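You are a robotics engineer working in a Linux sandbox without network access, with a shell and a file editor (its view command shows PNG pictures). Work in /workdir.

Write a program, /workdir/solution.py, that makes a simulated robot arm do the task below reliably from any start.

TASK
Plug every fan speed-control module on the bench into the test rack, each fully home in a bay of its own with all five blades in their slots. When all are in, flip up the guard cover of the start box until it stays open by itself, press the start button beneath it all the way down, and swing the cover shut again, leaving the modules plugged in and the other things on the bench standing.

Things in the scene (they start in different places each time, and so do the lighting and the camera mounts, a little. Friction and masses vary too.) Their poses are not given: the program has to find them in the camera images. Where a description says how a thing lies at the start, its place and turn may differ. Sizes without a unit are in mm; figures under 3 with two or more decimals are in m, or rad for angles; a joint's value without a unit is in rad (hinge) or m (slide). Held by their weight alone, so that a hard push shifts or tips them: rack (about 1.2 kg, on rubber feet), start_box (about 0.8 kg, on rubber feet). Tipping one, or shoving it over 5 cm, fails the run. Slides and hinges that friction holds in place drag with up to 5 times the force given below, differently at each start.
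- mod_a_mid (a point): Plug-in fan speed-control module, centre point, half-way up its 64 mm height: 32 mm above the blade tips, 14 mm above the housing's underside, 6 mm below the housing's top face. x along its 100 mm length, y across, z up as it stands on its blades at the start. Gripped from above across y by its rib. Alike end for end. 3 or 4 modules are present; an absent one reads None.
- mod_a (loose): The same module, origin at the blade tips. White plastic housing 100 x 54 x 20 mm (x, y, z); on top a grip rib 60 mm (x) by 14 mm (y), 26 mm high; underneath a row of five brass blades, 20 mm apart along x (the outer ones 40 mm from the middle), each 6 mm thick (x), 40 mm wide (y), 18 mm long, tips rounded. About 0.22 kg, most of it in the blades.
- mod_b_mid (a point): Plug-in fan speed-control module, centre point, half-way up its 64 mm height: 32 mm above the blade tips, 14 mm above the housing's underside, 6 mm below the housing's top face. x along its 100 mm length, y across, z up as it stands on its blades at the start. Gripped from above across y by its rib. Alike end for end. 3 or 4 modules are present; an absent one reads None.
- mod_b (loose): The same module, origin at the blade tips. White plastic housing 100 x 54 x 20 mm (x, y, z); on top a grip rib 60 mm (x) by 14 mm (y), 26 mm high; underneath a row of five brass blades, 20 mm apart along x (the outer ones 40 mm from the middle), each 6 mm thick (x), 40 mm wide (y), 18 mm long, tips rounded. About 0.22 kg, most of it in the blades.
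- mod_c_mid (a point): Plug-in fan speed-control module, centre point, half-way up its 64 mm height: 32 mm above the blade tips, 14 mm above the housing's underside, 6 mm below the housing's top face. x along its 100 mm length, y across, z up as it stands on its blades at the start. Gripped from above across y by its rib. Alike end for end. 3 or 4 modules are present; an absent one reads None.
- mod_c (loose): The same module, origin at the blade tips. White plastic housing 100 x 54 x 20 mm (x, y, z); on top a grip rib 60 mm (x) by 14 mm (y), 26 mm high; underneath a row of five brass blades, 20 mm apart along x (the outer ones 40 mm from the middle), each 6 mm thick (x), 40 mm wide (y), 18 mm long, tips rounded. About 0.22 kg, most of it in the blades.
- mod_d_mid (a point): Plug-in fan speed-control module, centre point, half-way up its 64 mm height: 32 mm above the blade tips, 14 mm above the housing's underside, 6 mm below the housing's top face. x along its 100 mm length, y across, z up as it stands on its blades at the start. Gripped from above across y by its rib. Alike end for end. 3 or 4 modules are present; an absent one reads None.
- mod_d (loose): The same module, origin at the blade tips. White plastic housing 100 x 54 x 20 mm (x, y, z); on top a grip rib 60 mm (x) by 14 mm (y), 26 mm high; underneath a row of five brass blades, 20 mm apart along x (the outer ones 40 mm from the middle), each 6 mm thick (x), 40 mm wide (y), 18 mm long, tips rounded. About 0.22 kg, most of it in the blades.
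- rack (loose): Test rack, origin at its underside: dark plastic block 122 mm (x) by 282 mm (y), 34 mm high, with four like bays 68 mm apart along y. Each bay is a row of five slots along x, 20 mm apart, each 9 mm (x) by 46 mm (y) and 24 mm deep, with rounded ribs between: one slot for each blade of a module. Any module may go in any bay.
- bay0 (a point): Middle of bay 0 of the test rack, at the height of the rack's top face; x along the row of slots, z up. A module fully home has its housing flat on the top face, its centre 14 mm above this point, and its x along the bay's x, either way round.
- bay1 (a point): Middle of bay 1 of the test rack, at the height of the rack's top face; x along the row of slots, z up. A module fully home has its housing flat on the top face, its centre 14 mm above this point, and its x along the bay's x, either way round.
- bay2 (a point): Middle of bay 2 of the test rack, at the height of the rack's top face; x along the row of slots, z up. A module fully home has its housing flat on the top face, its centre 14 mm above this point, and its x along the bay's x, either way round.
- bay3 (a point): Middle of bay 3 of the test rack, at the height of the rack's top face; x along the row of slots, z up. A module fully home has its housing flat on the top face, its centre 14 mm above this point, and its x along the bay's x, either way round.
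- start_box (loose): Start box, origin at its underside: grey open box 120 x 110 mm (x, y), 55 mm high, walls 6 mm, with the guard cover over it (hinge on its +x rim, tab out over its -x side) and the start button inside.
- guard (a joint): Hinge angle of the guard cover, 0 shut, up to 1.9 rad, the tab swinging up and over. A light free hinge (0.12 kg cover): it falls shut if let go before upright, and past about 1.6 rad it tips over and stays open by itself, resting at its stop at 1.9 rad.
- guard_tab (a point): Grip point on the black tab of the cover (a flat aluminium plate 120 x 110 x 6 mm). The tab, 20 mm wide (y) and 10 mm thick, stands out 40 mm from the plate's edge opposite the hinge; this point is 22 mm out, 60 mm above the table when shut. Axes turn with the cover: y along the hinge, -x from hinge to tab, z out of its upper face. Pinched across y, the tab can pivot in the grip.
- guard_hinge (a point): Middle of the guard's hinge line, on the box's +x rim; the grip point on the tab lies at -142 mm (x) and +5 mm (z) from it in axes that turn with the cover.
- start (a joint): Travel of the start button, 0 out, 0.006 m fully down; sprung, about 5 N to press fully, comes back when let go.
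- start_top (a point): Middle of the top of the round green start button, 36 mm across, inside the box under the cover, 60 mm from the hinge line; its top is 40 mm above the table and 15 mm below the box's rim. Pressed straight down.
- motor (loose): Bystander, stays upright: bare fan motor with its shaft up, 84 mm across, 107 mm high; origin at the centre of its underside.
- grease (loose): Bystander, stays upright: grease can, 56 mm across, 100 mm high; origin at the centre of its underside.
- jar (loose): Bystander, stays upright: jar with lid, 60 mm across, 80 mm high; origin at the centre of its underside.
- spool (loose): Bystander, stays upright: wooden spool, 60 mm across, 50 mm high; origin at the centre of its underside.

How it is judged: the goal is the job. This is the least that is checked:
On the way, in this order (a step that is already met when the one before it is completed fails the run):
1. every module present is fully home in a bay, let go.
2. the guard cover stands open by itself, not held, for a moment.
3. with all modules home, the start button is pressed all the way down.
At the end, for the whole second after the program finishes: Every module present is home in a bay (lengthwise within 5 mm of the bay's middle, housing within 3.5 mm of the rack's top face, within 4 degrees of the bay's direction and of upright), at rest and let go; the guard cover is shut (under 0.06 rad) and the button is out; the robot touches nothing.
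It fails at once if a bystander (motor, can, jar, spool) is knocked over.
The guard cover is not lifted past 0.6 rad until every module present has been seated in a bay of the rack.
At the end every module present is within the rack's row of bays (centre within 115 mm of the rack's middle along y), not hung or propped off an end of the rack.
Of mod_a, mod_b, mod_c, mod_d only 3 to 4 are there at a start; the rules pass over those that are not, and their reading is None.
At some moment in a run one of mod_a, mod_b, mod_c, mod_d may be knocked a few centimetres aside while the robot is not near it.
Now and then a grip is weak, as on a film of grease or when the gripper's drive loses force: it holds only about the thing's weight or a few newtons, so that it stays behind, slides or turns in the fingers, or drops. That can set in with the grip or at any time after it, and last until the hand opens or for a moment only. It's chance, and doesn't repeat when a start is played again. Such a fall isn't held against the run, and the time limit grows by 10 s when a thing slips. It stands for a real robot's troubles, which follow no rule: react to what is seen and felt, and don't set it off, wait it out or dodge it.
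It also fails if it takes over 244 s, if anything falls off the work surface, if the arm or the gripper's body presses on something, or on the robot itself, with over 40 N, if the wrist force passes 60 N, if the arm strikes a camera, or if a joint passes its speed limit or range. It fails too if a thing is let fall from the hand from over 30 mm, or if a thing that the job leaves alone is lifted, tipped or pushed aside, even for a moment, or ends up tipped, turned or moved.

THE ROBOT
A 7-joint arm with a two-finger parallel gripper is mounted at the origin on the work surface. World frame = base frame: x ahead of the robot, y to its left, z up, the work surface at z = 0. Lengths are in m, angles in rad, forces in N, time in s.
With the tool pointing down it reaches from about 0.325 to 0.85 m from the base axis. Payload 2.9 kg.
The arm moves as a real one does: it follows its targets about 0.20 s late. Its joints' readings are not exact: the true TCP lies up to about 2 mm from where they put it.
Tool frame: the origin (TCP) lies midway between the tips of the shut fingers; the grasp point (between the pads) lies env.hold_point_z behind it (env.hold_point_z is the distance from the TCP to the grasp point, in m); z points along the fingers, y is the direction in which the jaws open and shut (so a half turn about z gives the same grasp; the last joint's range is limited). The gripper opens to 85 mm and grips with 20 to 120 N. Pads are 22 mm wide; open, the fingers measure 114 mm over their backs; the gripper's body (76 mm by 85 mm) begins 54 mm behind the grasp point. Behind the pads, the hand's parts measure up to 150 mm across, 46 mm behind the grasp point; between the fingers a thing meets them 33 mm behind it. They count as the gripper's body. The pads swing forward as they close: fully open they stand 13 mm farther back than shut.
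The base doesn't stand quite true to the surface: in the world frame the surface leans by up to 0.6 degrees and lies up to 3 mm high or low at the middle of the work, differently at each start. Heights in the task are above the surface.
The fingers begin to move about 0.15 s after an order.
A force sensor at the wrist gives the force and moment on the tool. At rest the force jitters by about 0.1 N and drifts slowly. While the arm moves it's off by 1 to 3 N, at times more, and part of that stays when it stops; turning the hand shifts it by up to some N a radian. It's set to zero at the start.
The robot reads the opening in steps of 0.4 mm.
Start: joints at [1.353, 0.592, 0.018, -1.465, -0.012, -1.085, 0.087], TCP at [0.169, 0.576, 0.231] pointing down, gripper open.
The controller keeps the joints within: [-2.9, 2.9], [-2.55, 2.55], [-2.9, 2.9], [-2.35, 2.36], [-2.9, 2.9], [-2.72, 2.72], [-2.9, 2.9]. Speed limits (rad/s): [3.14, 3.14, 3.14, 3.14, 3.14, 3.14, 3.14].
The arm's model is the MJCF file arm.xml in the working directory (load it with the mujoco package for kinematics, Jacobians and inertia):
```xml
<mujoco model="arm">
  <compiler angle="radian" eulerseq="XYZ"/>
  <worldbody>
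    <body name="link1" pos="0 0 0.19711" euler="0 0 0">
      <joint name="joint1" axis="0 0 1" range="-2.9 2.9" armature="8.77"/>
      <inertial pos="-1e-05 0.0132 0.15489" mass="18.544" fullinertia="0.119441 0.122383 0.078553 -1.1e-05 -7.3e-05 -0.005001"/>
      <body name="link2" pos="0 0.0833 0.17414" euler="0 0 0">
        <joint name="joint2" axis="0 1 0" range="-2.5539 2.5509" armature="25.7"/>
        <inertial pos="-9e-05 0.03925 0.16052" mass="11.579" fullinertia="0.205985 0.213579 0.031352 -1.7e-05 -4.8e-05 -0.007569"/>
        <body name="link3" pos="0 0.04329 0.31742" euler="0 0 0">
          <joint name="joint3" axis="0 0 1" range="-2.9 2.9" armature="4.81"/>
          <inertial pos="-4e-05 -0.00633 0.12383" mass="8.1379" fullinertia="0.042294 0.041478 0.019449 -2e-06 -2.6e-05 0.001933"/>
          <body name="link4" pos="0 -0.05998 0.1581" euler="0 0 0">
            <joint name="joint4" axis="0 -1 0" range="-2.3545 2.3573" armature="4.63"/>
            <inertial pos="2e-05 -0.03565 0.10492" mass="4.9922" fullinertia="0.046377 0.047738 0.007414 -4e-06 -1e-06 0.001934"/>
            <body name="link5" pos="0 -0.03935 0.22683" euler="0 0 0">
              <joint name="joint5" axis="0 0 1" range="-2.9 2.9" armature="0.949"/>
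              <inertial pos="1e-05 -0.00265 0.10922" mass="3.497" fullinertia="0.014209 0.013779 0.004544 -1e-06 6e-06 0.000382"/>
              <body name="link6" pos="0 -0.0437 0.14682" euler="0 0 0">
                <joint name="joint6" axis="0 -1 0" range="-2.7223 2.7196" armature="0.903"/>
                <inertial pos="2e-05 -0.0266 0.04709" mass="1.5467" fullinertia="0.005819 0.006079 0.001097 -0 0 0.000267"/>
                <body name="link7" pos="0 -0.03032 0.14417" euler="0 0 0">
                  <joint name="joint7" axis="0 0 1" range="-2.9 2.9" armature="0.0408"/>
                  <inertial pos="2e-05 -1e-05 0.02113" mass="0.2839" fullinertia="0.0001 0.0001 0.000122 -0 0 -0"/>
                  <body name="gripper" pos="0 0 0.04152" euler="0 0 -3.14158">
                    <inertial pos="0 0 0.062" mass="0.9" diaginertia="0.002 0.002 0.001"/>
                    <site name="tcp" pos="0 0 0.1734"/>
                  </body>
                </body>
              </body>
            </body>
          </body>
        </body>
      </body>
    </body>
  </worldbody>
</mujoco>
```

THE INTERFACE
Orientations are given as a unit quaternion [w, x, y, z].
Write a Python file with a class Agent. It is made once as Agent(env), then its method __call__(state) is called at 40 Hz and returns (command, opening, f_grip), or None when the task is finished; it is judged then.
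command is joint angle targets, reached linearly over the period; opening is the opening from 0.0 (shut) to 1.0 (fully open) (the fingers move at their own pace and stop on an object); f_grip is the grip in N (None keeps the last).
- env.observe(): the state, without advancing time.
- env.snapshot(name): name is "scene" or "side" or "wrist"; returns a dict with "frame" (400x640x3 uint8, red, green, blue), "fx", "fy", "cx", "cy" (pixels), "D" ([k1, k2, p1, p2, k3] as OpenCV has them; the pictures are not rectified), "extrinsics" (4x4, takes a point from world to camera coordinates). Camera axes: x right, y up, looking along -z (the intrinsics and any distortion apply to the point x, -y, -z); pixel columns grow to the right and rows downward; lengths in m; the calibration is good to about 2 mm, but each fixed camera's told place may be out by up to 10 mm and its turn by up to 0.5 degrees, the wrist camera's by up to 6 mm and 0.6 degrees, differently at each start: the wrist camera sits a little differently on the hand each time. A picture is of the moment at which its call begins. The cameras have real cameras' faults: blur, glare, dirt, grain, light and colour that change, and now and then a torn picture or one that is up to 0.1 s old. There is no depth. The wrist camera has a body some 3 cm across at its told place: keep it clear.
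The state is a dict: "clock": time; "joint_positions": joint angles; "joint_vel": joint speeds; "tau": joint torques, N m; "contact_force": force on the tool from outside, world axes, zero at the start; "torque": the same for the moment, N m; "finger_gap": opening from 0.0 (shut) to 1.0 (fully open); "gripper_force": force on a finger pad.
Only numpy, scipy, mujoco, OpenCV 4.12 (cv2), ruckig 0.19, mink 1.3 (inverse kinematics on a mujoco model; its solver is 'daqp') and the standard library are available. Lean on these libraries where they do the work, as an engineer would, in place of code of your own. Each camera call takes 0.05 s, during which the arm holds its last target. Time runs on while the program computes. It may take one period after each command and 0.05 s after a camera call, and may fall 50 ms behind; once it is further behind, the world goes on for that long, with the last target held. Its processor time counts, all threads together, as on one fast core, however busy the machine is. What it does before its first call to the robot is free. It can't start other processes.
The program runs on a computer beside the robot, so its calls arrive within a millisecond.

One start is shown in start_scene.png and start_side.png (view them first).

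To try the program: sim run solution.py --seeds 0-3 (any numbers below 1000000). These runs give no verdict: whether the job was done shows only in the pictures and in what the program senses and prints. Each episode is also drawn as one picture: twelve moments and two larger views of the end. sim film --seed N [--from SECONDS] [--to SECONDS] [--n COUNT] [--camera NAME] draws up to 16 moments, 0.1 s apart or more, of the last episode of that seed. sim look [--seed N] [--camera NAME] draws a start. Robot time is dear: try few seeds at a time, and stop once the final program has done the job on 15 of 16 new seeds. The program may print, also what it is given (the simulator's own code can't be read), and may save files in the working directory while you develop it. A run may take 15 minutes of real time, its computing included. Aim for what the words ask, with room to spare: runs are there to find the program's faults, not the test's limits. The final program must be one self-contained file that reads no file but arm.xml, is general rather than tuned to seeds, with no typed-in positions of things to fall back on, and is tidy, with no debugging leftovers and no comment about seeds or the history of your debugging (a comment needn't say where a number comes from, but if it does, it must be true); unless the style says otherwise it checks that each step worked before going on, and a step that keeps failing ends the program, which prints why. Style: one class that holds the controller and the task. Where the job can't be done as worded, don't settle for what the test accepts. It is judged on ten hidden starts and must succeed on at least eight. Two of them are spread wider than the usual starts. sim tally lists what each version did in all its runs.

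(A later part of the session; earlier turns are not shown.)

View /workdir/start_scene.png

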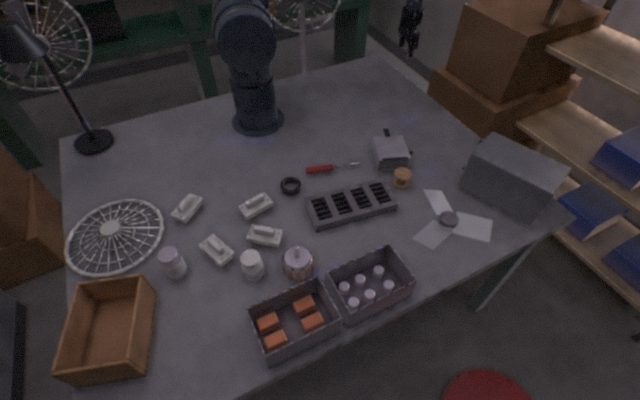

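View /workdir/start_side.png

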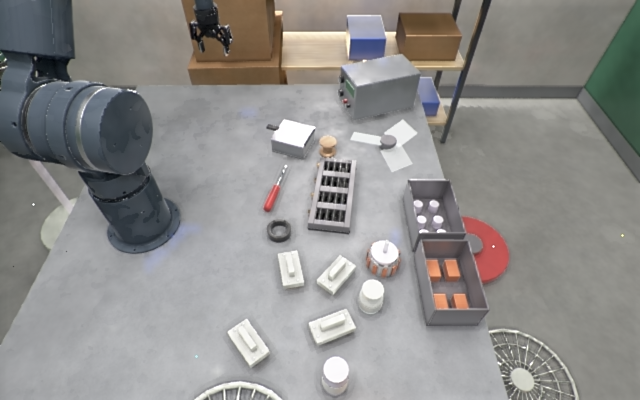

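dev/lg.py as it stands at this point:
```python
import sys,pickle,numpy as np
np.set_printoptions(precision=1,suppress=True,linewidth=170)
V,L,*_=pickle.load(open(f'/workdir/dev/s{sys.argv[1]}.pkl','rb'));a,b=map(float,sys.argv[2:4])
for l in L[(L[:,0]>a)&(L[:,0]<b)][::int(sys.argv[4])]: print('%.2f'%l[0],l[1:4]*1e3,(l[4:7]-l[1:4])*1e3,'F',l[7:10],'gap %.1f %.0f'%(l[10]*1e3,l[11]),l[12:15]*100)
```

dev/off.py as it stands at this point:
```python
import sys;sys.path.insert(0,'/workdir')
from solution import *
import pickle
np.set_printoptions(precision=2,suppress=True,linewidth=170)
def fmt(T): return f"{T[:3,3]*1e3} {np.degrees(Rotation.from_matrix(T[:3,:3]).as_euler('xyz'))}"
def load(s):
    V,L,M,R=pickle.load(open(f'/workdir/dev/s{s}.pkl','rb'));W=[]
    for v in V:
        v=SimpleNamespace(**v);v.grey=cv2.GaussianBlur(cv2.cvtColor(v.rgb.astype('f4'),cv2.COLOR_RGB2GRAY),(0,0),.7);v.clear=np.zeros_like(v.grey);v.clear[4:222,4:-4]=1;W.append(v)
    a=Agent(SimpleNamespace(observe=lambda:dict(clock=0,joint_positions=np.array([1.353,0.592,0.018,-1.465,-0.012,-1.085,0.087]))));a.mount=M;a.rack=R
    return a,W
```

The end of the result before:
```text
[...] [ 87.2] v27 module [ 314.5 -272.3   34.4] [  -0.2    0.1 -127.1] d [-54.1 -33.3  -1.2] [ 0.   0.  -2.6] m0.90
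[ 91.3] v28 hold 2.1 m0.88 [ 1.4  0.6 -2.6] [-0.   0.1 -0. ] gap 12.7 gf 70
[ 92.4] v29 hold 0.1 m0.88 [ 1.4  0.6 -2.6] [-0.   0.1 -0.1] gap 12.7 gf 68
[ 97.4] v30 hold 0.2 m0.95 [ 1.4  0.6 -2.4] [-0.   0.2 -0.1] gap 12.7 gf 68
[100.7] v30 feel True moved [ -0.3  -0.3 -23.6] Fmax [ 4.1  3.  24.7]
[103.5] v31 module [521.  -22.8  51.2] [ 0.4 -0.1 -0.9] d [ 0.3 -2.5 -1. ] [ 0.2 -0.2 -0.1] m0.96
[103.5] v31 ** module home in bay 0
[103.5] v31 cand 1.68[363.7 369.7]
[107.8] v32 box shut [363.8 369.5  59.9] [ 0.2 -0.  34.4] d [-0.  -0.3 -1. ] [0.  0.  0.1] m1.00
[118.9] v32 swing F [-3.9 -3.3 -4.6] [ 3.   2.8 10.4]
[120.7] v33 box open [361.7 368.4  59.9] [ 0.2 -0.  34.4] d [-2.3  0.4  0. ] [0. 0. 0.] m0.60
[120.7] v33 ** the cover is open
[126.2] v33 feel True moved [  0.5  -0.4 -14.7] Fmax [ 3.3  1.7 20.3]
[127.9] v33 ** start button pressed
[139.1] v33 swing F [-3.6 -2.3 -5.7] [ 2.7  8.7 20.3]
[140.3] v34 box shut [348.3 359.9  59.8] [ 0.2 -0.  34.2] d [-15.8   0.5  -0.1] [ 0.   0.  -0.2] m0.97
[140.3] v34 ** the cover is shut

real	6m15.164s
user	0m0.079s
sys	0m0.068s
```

```bash
cd /workdir; python dev/lg.py 7 130.3 137.6 5; cat > dev/t6.py <<'E'
from off import *
a,V=load(1);out=[]
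for i in (12,17,19,22,23,24):
    v=V[i];v.clear[4:250, 4:268] = v.clear[4:250, 378:-4] = 1
    E=v.tcp@TOOL_DOWN@pose(-UP*.004)
    for sl in (SLID_IN_HAND,TURNED_IN_HAND):
        r=a.fit([v],MODULE,E,sl);print(i,fmt(inv(E)@r.T),r.match,r.bleed)
    r=a.fit([v],MODULE,E,SLID_IN_HAND);e=a.find_edges(v,MODULE,r.to_cameras[0],.0015)
    im=cv2.resize(v.rgb[...,::-1],None,fx=3,fy=3)
    for p in project(v.K,apply(r.to_cameras[0],e.points)): cv2.circle(im,tuple(int(k) for k in (p+.5)*3),2,(0,0,255),-1)
    for p in e.pixels: cv2.circle(im,tuple(int(k) for k in (p+.5)*3),1,(0,255,0),-1)
    out.append(im[360:1200,630:1230])
cv2.imwrite('/workdir/dev/z.png',np.vstack([np.hstack(out[:3]),np.hstack(out[3:])]))
E
python dev/t6.py
```

View /workdir/dev/z.png

View /workdir/pics/film_15_8.png

```text
130.31 [630.8 432.5 195. ] [ 0.   0.  -6.4] F [ 0.5 -0.8  0.2] gap 49.9 0 [-4.8  1.1 -0.9]
130.43 [630.5 432.3 190. ] [ 0.3  0.2 -1.4] F [ 0.  -1.1  0.1] gap 49.9 0 [-5.6  2.3  0.3]
130.56 [630.7 432.4 188.8] [ 0.1  0.1 -0.3] F [ 0.  -1.  -0.2] gap 49.9 0 [-5.4 -0.5 -0.7]
130.68 [630.9 432.6 188.8] [-0.1 -0.1 -0.2] F [-0.1 -1.2 -0. ] gap 49.9 0 [-5.6  0.8 -1.5]
130.81 [630.9 432.5 188.7] [-0.1  0.  -0.1] F [-0.1 -1.3 -0. ] gap 49.9 0 [-6.6  0.5 -1.1]
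130.93 [630.9 432.5 188.6] [-0.1 -0.1 -0.1] F [-0.1 -1.2 -0.1] gap 33.1 0 [-4.8  0.9 -0.6]
131.06 [631.1 432.2 188.8] [-0.3  0.2 -0.3] F [ 0.2 -2.  -0.1] gap 19.7 5 [-22.9  -5.7   1.2]
131.18 [631.  432.3 188.8] [-0.2  0.2 -0.2] F [ 0.8 -2.4  0.5] gap 19.7 6 [-30.7 -18.1  -0.1]
131.31 [631.1 432.3 188.8] [-0.2  0.2 -0.2] F [ 0.9 -2.5  0.7] gap 19.7 6 [-32.8 -20.7   0.9]
131.43 [631.1 432.3 188.8] [-0.3  0.2 -0.2] F [ 0.9 -2.2  0.8] gap 19.7 6 [-27.7 -17.    0.6]
131.56 [631.1 432.3 188.8] [-0.3  0.2 -0.2] F [ 0.6 -2.   0.8] gap 19.7 6 [-23.7 -13.5   0.3]
131.68 [631.1 432.3 188.7] [-0.3  0.1 -0.1] F [ 0.7 -2.   0.8] gap 19.7 6 [-23.6 -14.9   1.1]
131.81 [631.1 432.2 188.8] [-4.1 -1.3  1.2] F [ 0.9 -2.   1.2] gap 19.7 6 [-24.3 -17.    0.7]
131.93 [631.4 432.2 188.1] [-10.4  -3.6   4. ] F [ 4.2  1.6 15.2] gap 19.7 7 [ 48.2 -72.8  -1.7]
132.06 [626.5 429.8 183.7] [-11.8  -3.7  10.1] F [ 2.6  6.8 15.5] gap 19.7 10 [153.5 -46.   -5. ]
132.18 [621.2 425.7 185.1] [-12.8  -2.1  10.1] F [2.  4.7 9.7] gap 19.7 12 [142.4 -21.2  -6.5]
132.31 [615.3 421.4 186.2] [-13.2  -0.3  10.1] F [0.6 4.1 5.2] gap 19.7 10 [111.6 -15.2 -10.5]
132.43 [608.9 417.5 187.4] [-13.1   1.2   9.8] F [ 1.2  1.6 -1.4] gap 19.7 8 [ 60.4 -13.2 -11.6]
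132.56 [600.5 415.9 190.3] [-11.1   0.3   7.4] F [ 0.2 -2.1 -4.6] gap 19.7 4 [-4.6 -0.7 -3.5]
132.68 [594.2 416.  195.1] [-11.2  -2.4   2.7] F [-0.3 -1.  -5.1] gap 19.7 3 [-7.5 -3.4  0.8]
132.81 [588.3 414.6 197.7] [-11.6  -3.5   0. ] F [ 0.6 -1.7 -3.7] gap 19.7 3 [-10.1 -20.5   2.4]
132.93 [581.6 412.4 197.9] [-11.4  -3.8  -0.7] F [ 1.6 -1.6 -3.6] gap 19.7 4 [-10.8 -23.4   1.5]
133.06 [575.3 409.9 197.7] [-11.4  -3.8  -1.2] F [ 1.3 -1.6 -3.9] gap 19.7 4 [-10.9 -29.2   2.5]
133.18 [569.  407.5 197.3] [-11.4  -3.8  -1.9] F [ 1.6 -1.8 -3.8] gap 19.7 5 [ -8.7 -34.5   2.5]
133.31 [562.7 405.  196.5] [-11.4  -3.8  -2.5] F [ 1.2 -2.1 -3.5] gap 19.7 5 [ -8.9 -38.3   2.4]
133.43 [556.5 402.5 195.3] [-11.4  -3.7  -3.1] F [ 1.6 -1.6 -3.6] gap 19.7 6 [ -7.4 -41.2   2.4]
133.56 [550.1 400.1 193.8] [-11.1  -3.7  -3.6] F [ 2.3 -2.  -3. ] gap 19.7 6 [ -8.1 -44.6   3. ]
133.68 [543.5 398.2 191.9] [-10.6  -4.1  -4. ] F [ 1.4 -1.5 -3.1] gap 19.7 6 [  3.1 -40.9   1. ]
133.81 [537.4 395.8 189.7] [-10.4  -4.   -4.4] F [ 0.9 -1.4 -2.9] gap 19.7 6 [  3.9 -44.7   0.7]
133.93 [531.4 393.5 187.4] [-10.2  -4.   -4.9] F [ 1.4 -1.1 -3.1] gap 19.7 6 [  5.1 -45.6   0.4]
134.06 [525.5 391.2 184.6] [-10.   -3.9  -5.4] F [ 2.4 -0.5 -3.3] gap 19.7 6 [  9.5 -45.9   0.4]
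134.18 [519.7 388.9 181.6] [-9.7 -3.8 -5.9] F [ 1.9 -0.4 -3.3] gap 19.7 6 [ 12.1 -48.2  -1.8]
134.31 [514.1 386.7 178.3] [-9.5 -3.7 -6.3] F [ 1.9 -0.3 -3. ] gap 19.7 6 [ 12.5 -47.8  -1.3]
134.43 [508.4 384.5 175.1] [-9.  -3.4 -7.1] F [ 0.9 -1.   1.5] gap 19.7 6 [-1.9 -7.5 -0.9]
134.56 [502.9 382.4 171.5] [-8.6 -3.3 -7.7] F [-1.7 -2.   4.3] gap 19.7 7 [-10.5  34.6   1. ]
134.68 [497.5 380.3 167.3] [-8.1 -3.  -8. ] F [-3.  -1.7  5.3] gap 19.7 7 [-11.4  59.9  -0.8]
134.81 [492.4 378.4 162.9] [-7.6 -2.9 -8.4] F [-3.  -1.   5.7] gap 19.7 6 [-9.4 61.8  0.6]
134.93 [487.6 376.5 158.3] [-7.2 -2.7 -8.7] F [-3.5 -1.9  4.2] gap 19.7 6 [-10.7  59.6  -0.7]
135.06 [483.  374.8 153.5] [-6.9 -2.6 -9.1] F [-3.8 -1.8  4.7] gap 19.7 6 [-16.1  72.1   0.2]
135.18 [478.6 373.1 148.3] [-6.5 -2.4 -9.2] F [-3.9 -1.9  4.4] gap 19.7 6 [-15.   73.4   2.6]
135.31 [474.5 371.5 142.9] [-6.2 -2.3 -9.4] F [-3.9 -2.5  4.4] gap 19.7 6 [-20.2  78.    2. ]
135.43 [470.9 370.3 137.9] [ -6.1  -2.4 -10.2] F [-3.4 -2.2  3.8] gap 19.7 6 [-25.6  64.3   1.5]
135.56 [467.8 369.1 133.3] [ -6.3  -2.4 -11.4] F [-1.6 -3.   2.3] gap 19.7 6 [-34.5  41.    1.6]
135.68 [465.  368.1 128.9] [ -6.5  -2.6 -13.1] F [-0.8 -4.1  1.4] gap 19.7 5 [-50.5  12.9   1. ]
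135.81 [462.5 367.3 124.7] [ -6.8  -2.7 -15.2] F [-0.7 -4.   2.3] gap 19.7 6 [-65.1  10.2  -0.9]
135.93 [458.5 365.9 116.9] [ -5.2  -2.3 -13.7] F [-2.9 -2.8  1.7] gap 19.7 5 [-55.   38.2   0.5]
136.06 [454.9 364.5 108.4] [ -3.9  -1.7 -11.6] F [-2.6 -3.4  1.3] gap 19.7 5 [-44.2  46.2   0.4]
136.18 [452.3 363.6 101.3] [ -3.2  -1.5 -11.1] F [-2.2 -3.2  1.3] gap 19.7 6 [-41.   41.1   2. ]
136.31 [450.3 362.8  94.7] [ -2.9  -1.3 -11.1] F [-3.2 -2.9  1.2] gap 19.7 6 [-24.   54.6   1.6]
136.43 [448.7 362.2  88.2] [ -2.6  -1.1 -11.4] F [-2.8 -1.3  1.5] gap 19.7 6 [-11.7  53.5  -0.6]
136.56 [447.3 361.6  81.6] [ -2.3  -1.  -11.5] F [-2.6 -1.2  1.1] gap 19.7 6 [ 0.4 46.6 -0.5]
136.68 [446.2 361.3  74.8] [ -2.   -0.8 -11.6] F [-2.  -0.6  0.6] gap 19.7 6 [11.3 37.7 -1.6]
136.81 [445.3 361.   68.1] [ -1.6  -0.7 -11.4] F [-2.2 -0.3  0.5] gap 19.7 6 [21.5 28.5 -0.9]
136.93 [444.7 360.8  61.3] [-1.1 -0.5 -6.6] F [-0.8  0.4  0.3] gap 19.7 6 [34.6 10.5  0.1]
137.06 [444.4 360.6  56.9] [-0.8 -0.3 -2.1] F [-3.7  0.5 14.7] gap 19.7 8 [38.9 78.9  0.7]
137.18 [444.6 360.7  56.3] [-1.  -0.4 -1.5] F [-3.3 -0.  15.2] gap 19.7 8 [28.3 73.   0.8]
137.31 [444.6 360.7  56.2] [-1.  -0.4 -1.5] F [-4.  -0.3 16.4] gap 19.7 8 [19.  82.2  1.2]
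137.43 [444.6 360.6  56.2] [-1.  -0.4 -1.4] F [-4.  -0.6 16.6] gap 19.7 8 [15.7 83.8  1.6]
137.56 [443.9 359.8  54.7] [-0.3  0.5  0.1] F [-0.1 -1.1  0.2] gap 36.9 0 [-6.4  1.9 -1. ]
12 [-0.14  0.04 -0.87] [0.   0.02 0.06] 0.8888888888888888 0.023234597160851318
12 [-0.11  0.04 -0.79] [0.   0.13 0.06] 0.8888888888888888 0.027369852510660923
17 [ 1.24 -0.14  0.19] [-0.    0.05 -0.03] 0.7321428571428571 0.16225649561700356
17 [ 1.13 -0.23  2.99] [-0.    5.94 -0.06] 0.8363636363636363 0.1354630860926547
19 [ 1.02 -0.02 -0.47] [-0.   -0.06  0.03] 0.9285714285714286 0.09749549284188072
19 [ 0.94 -0.01 -0.71] [-0.  -0.4  0. ] 0.9285714285714286 0.10073197120028551
22 [-0.23 -0.02 -0.35] [0.   0.06 0.04] 0.6666666666666666 0.12563009630576105
22 [-0.26 -0.15  3.18] [0.   6.79 0.06] 0.7777777777777778 0.1343644117799546
23 [-0.2  0.  -2.6] [0.   0.03 0.01] 0.8518518518518519 0.13372368536332357
23 [-0.27 -0.11  0.92] [0.01 6.38 0.1 ] 0.8703703703703703 0.1109940726133327
24 [-0.43  0.14 -3.35] [-0.   -0.04  0.05] 0.8703703703703703 0.13014885209044613
24 [-0.64  0.18 -3.82] [-0.   -0.61  0.02] 0.8518518518518519 0.12390615190854529
```

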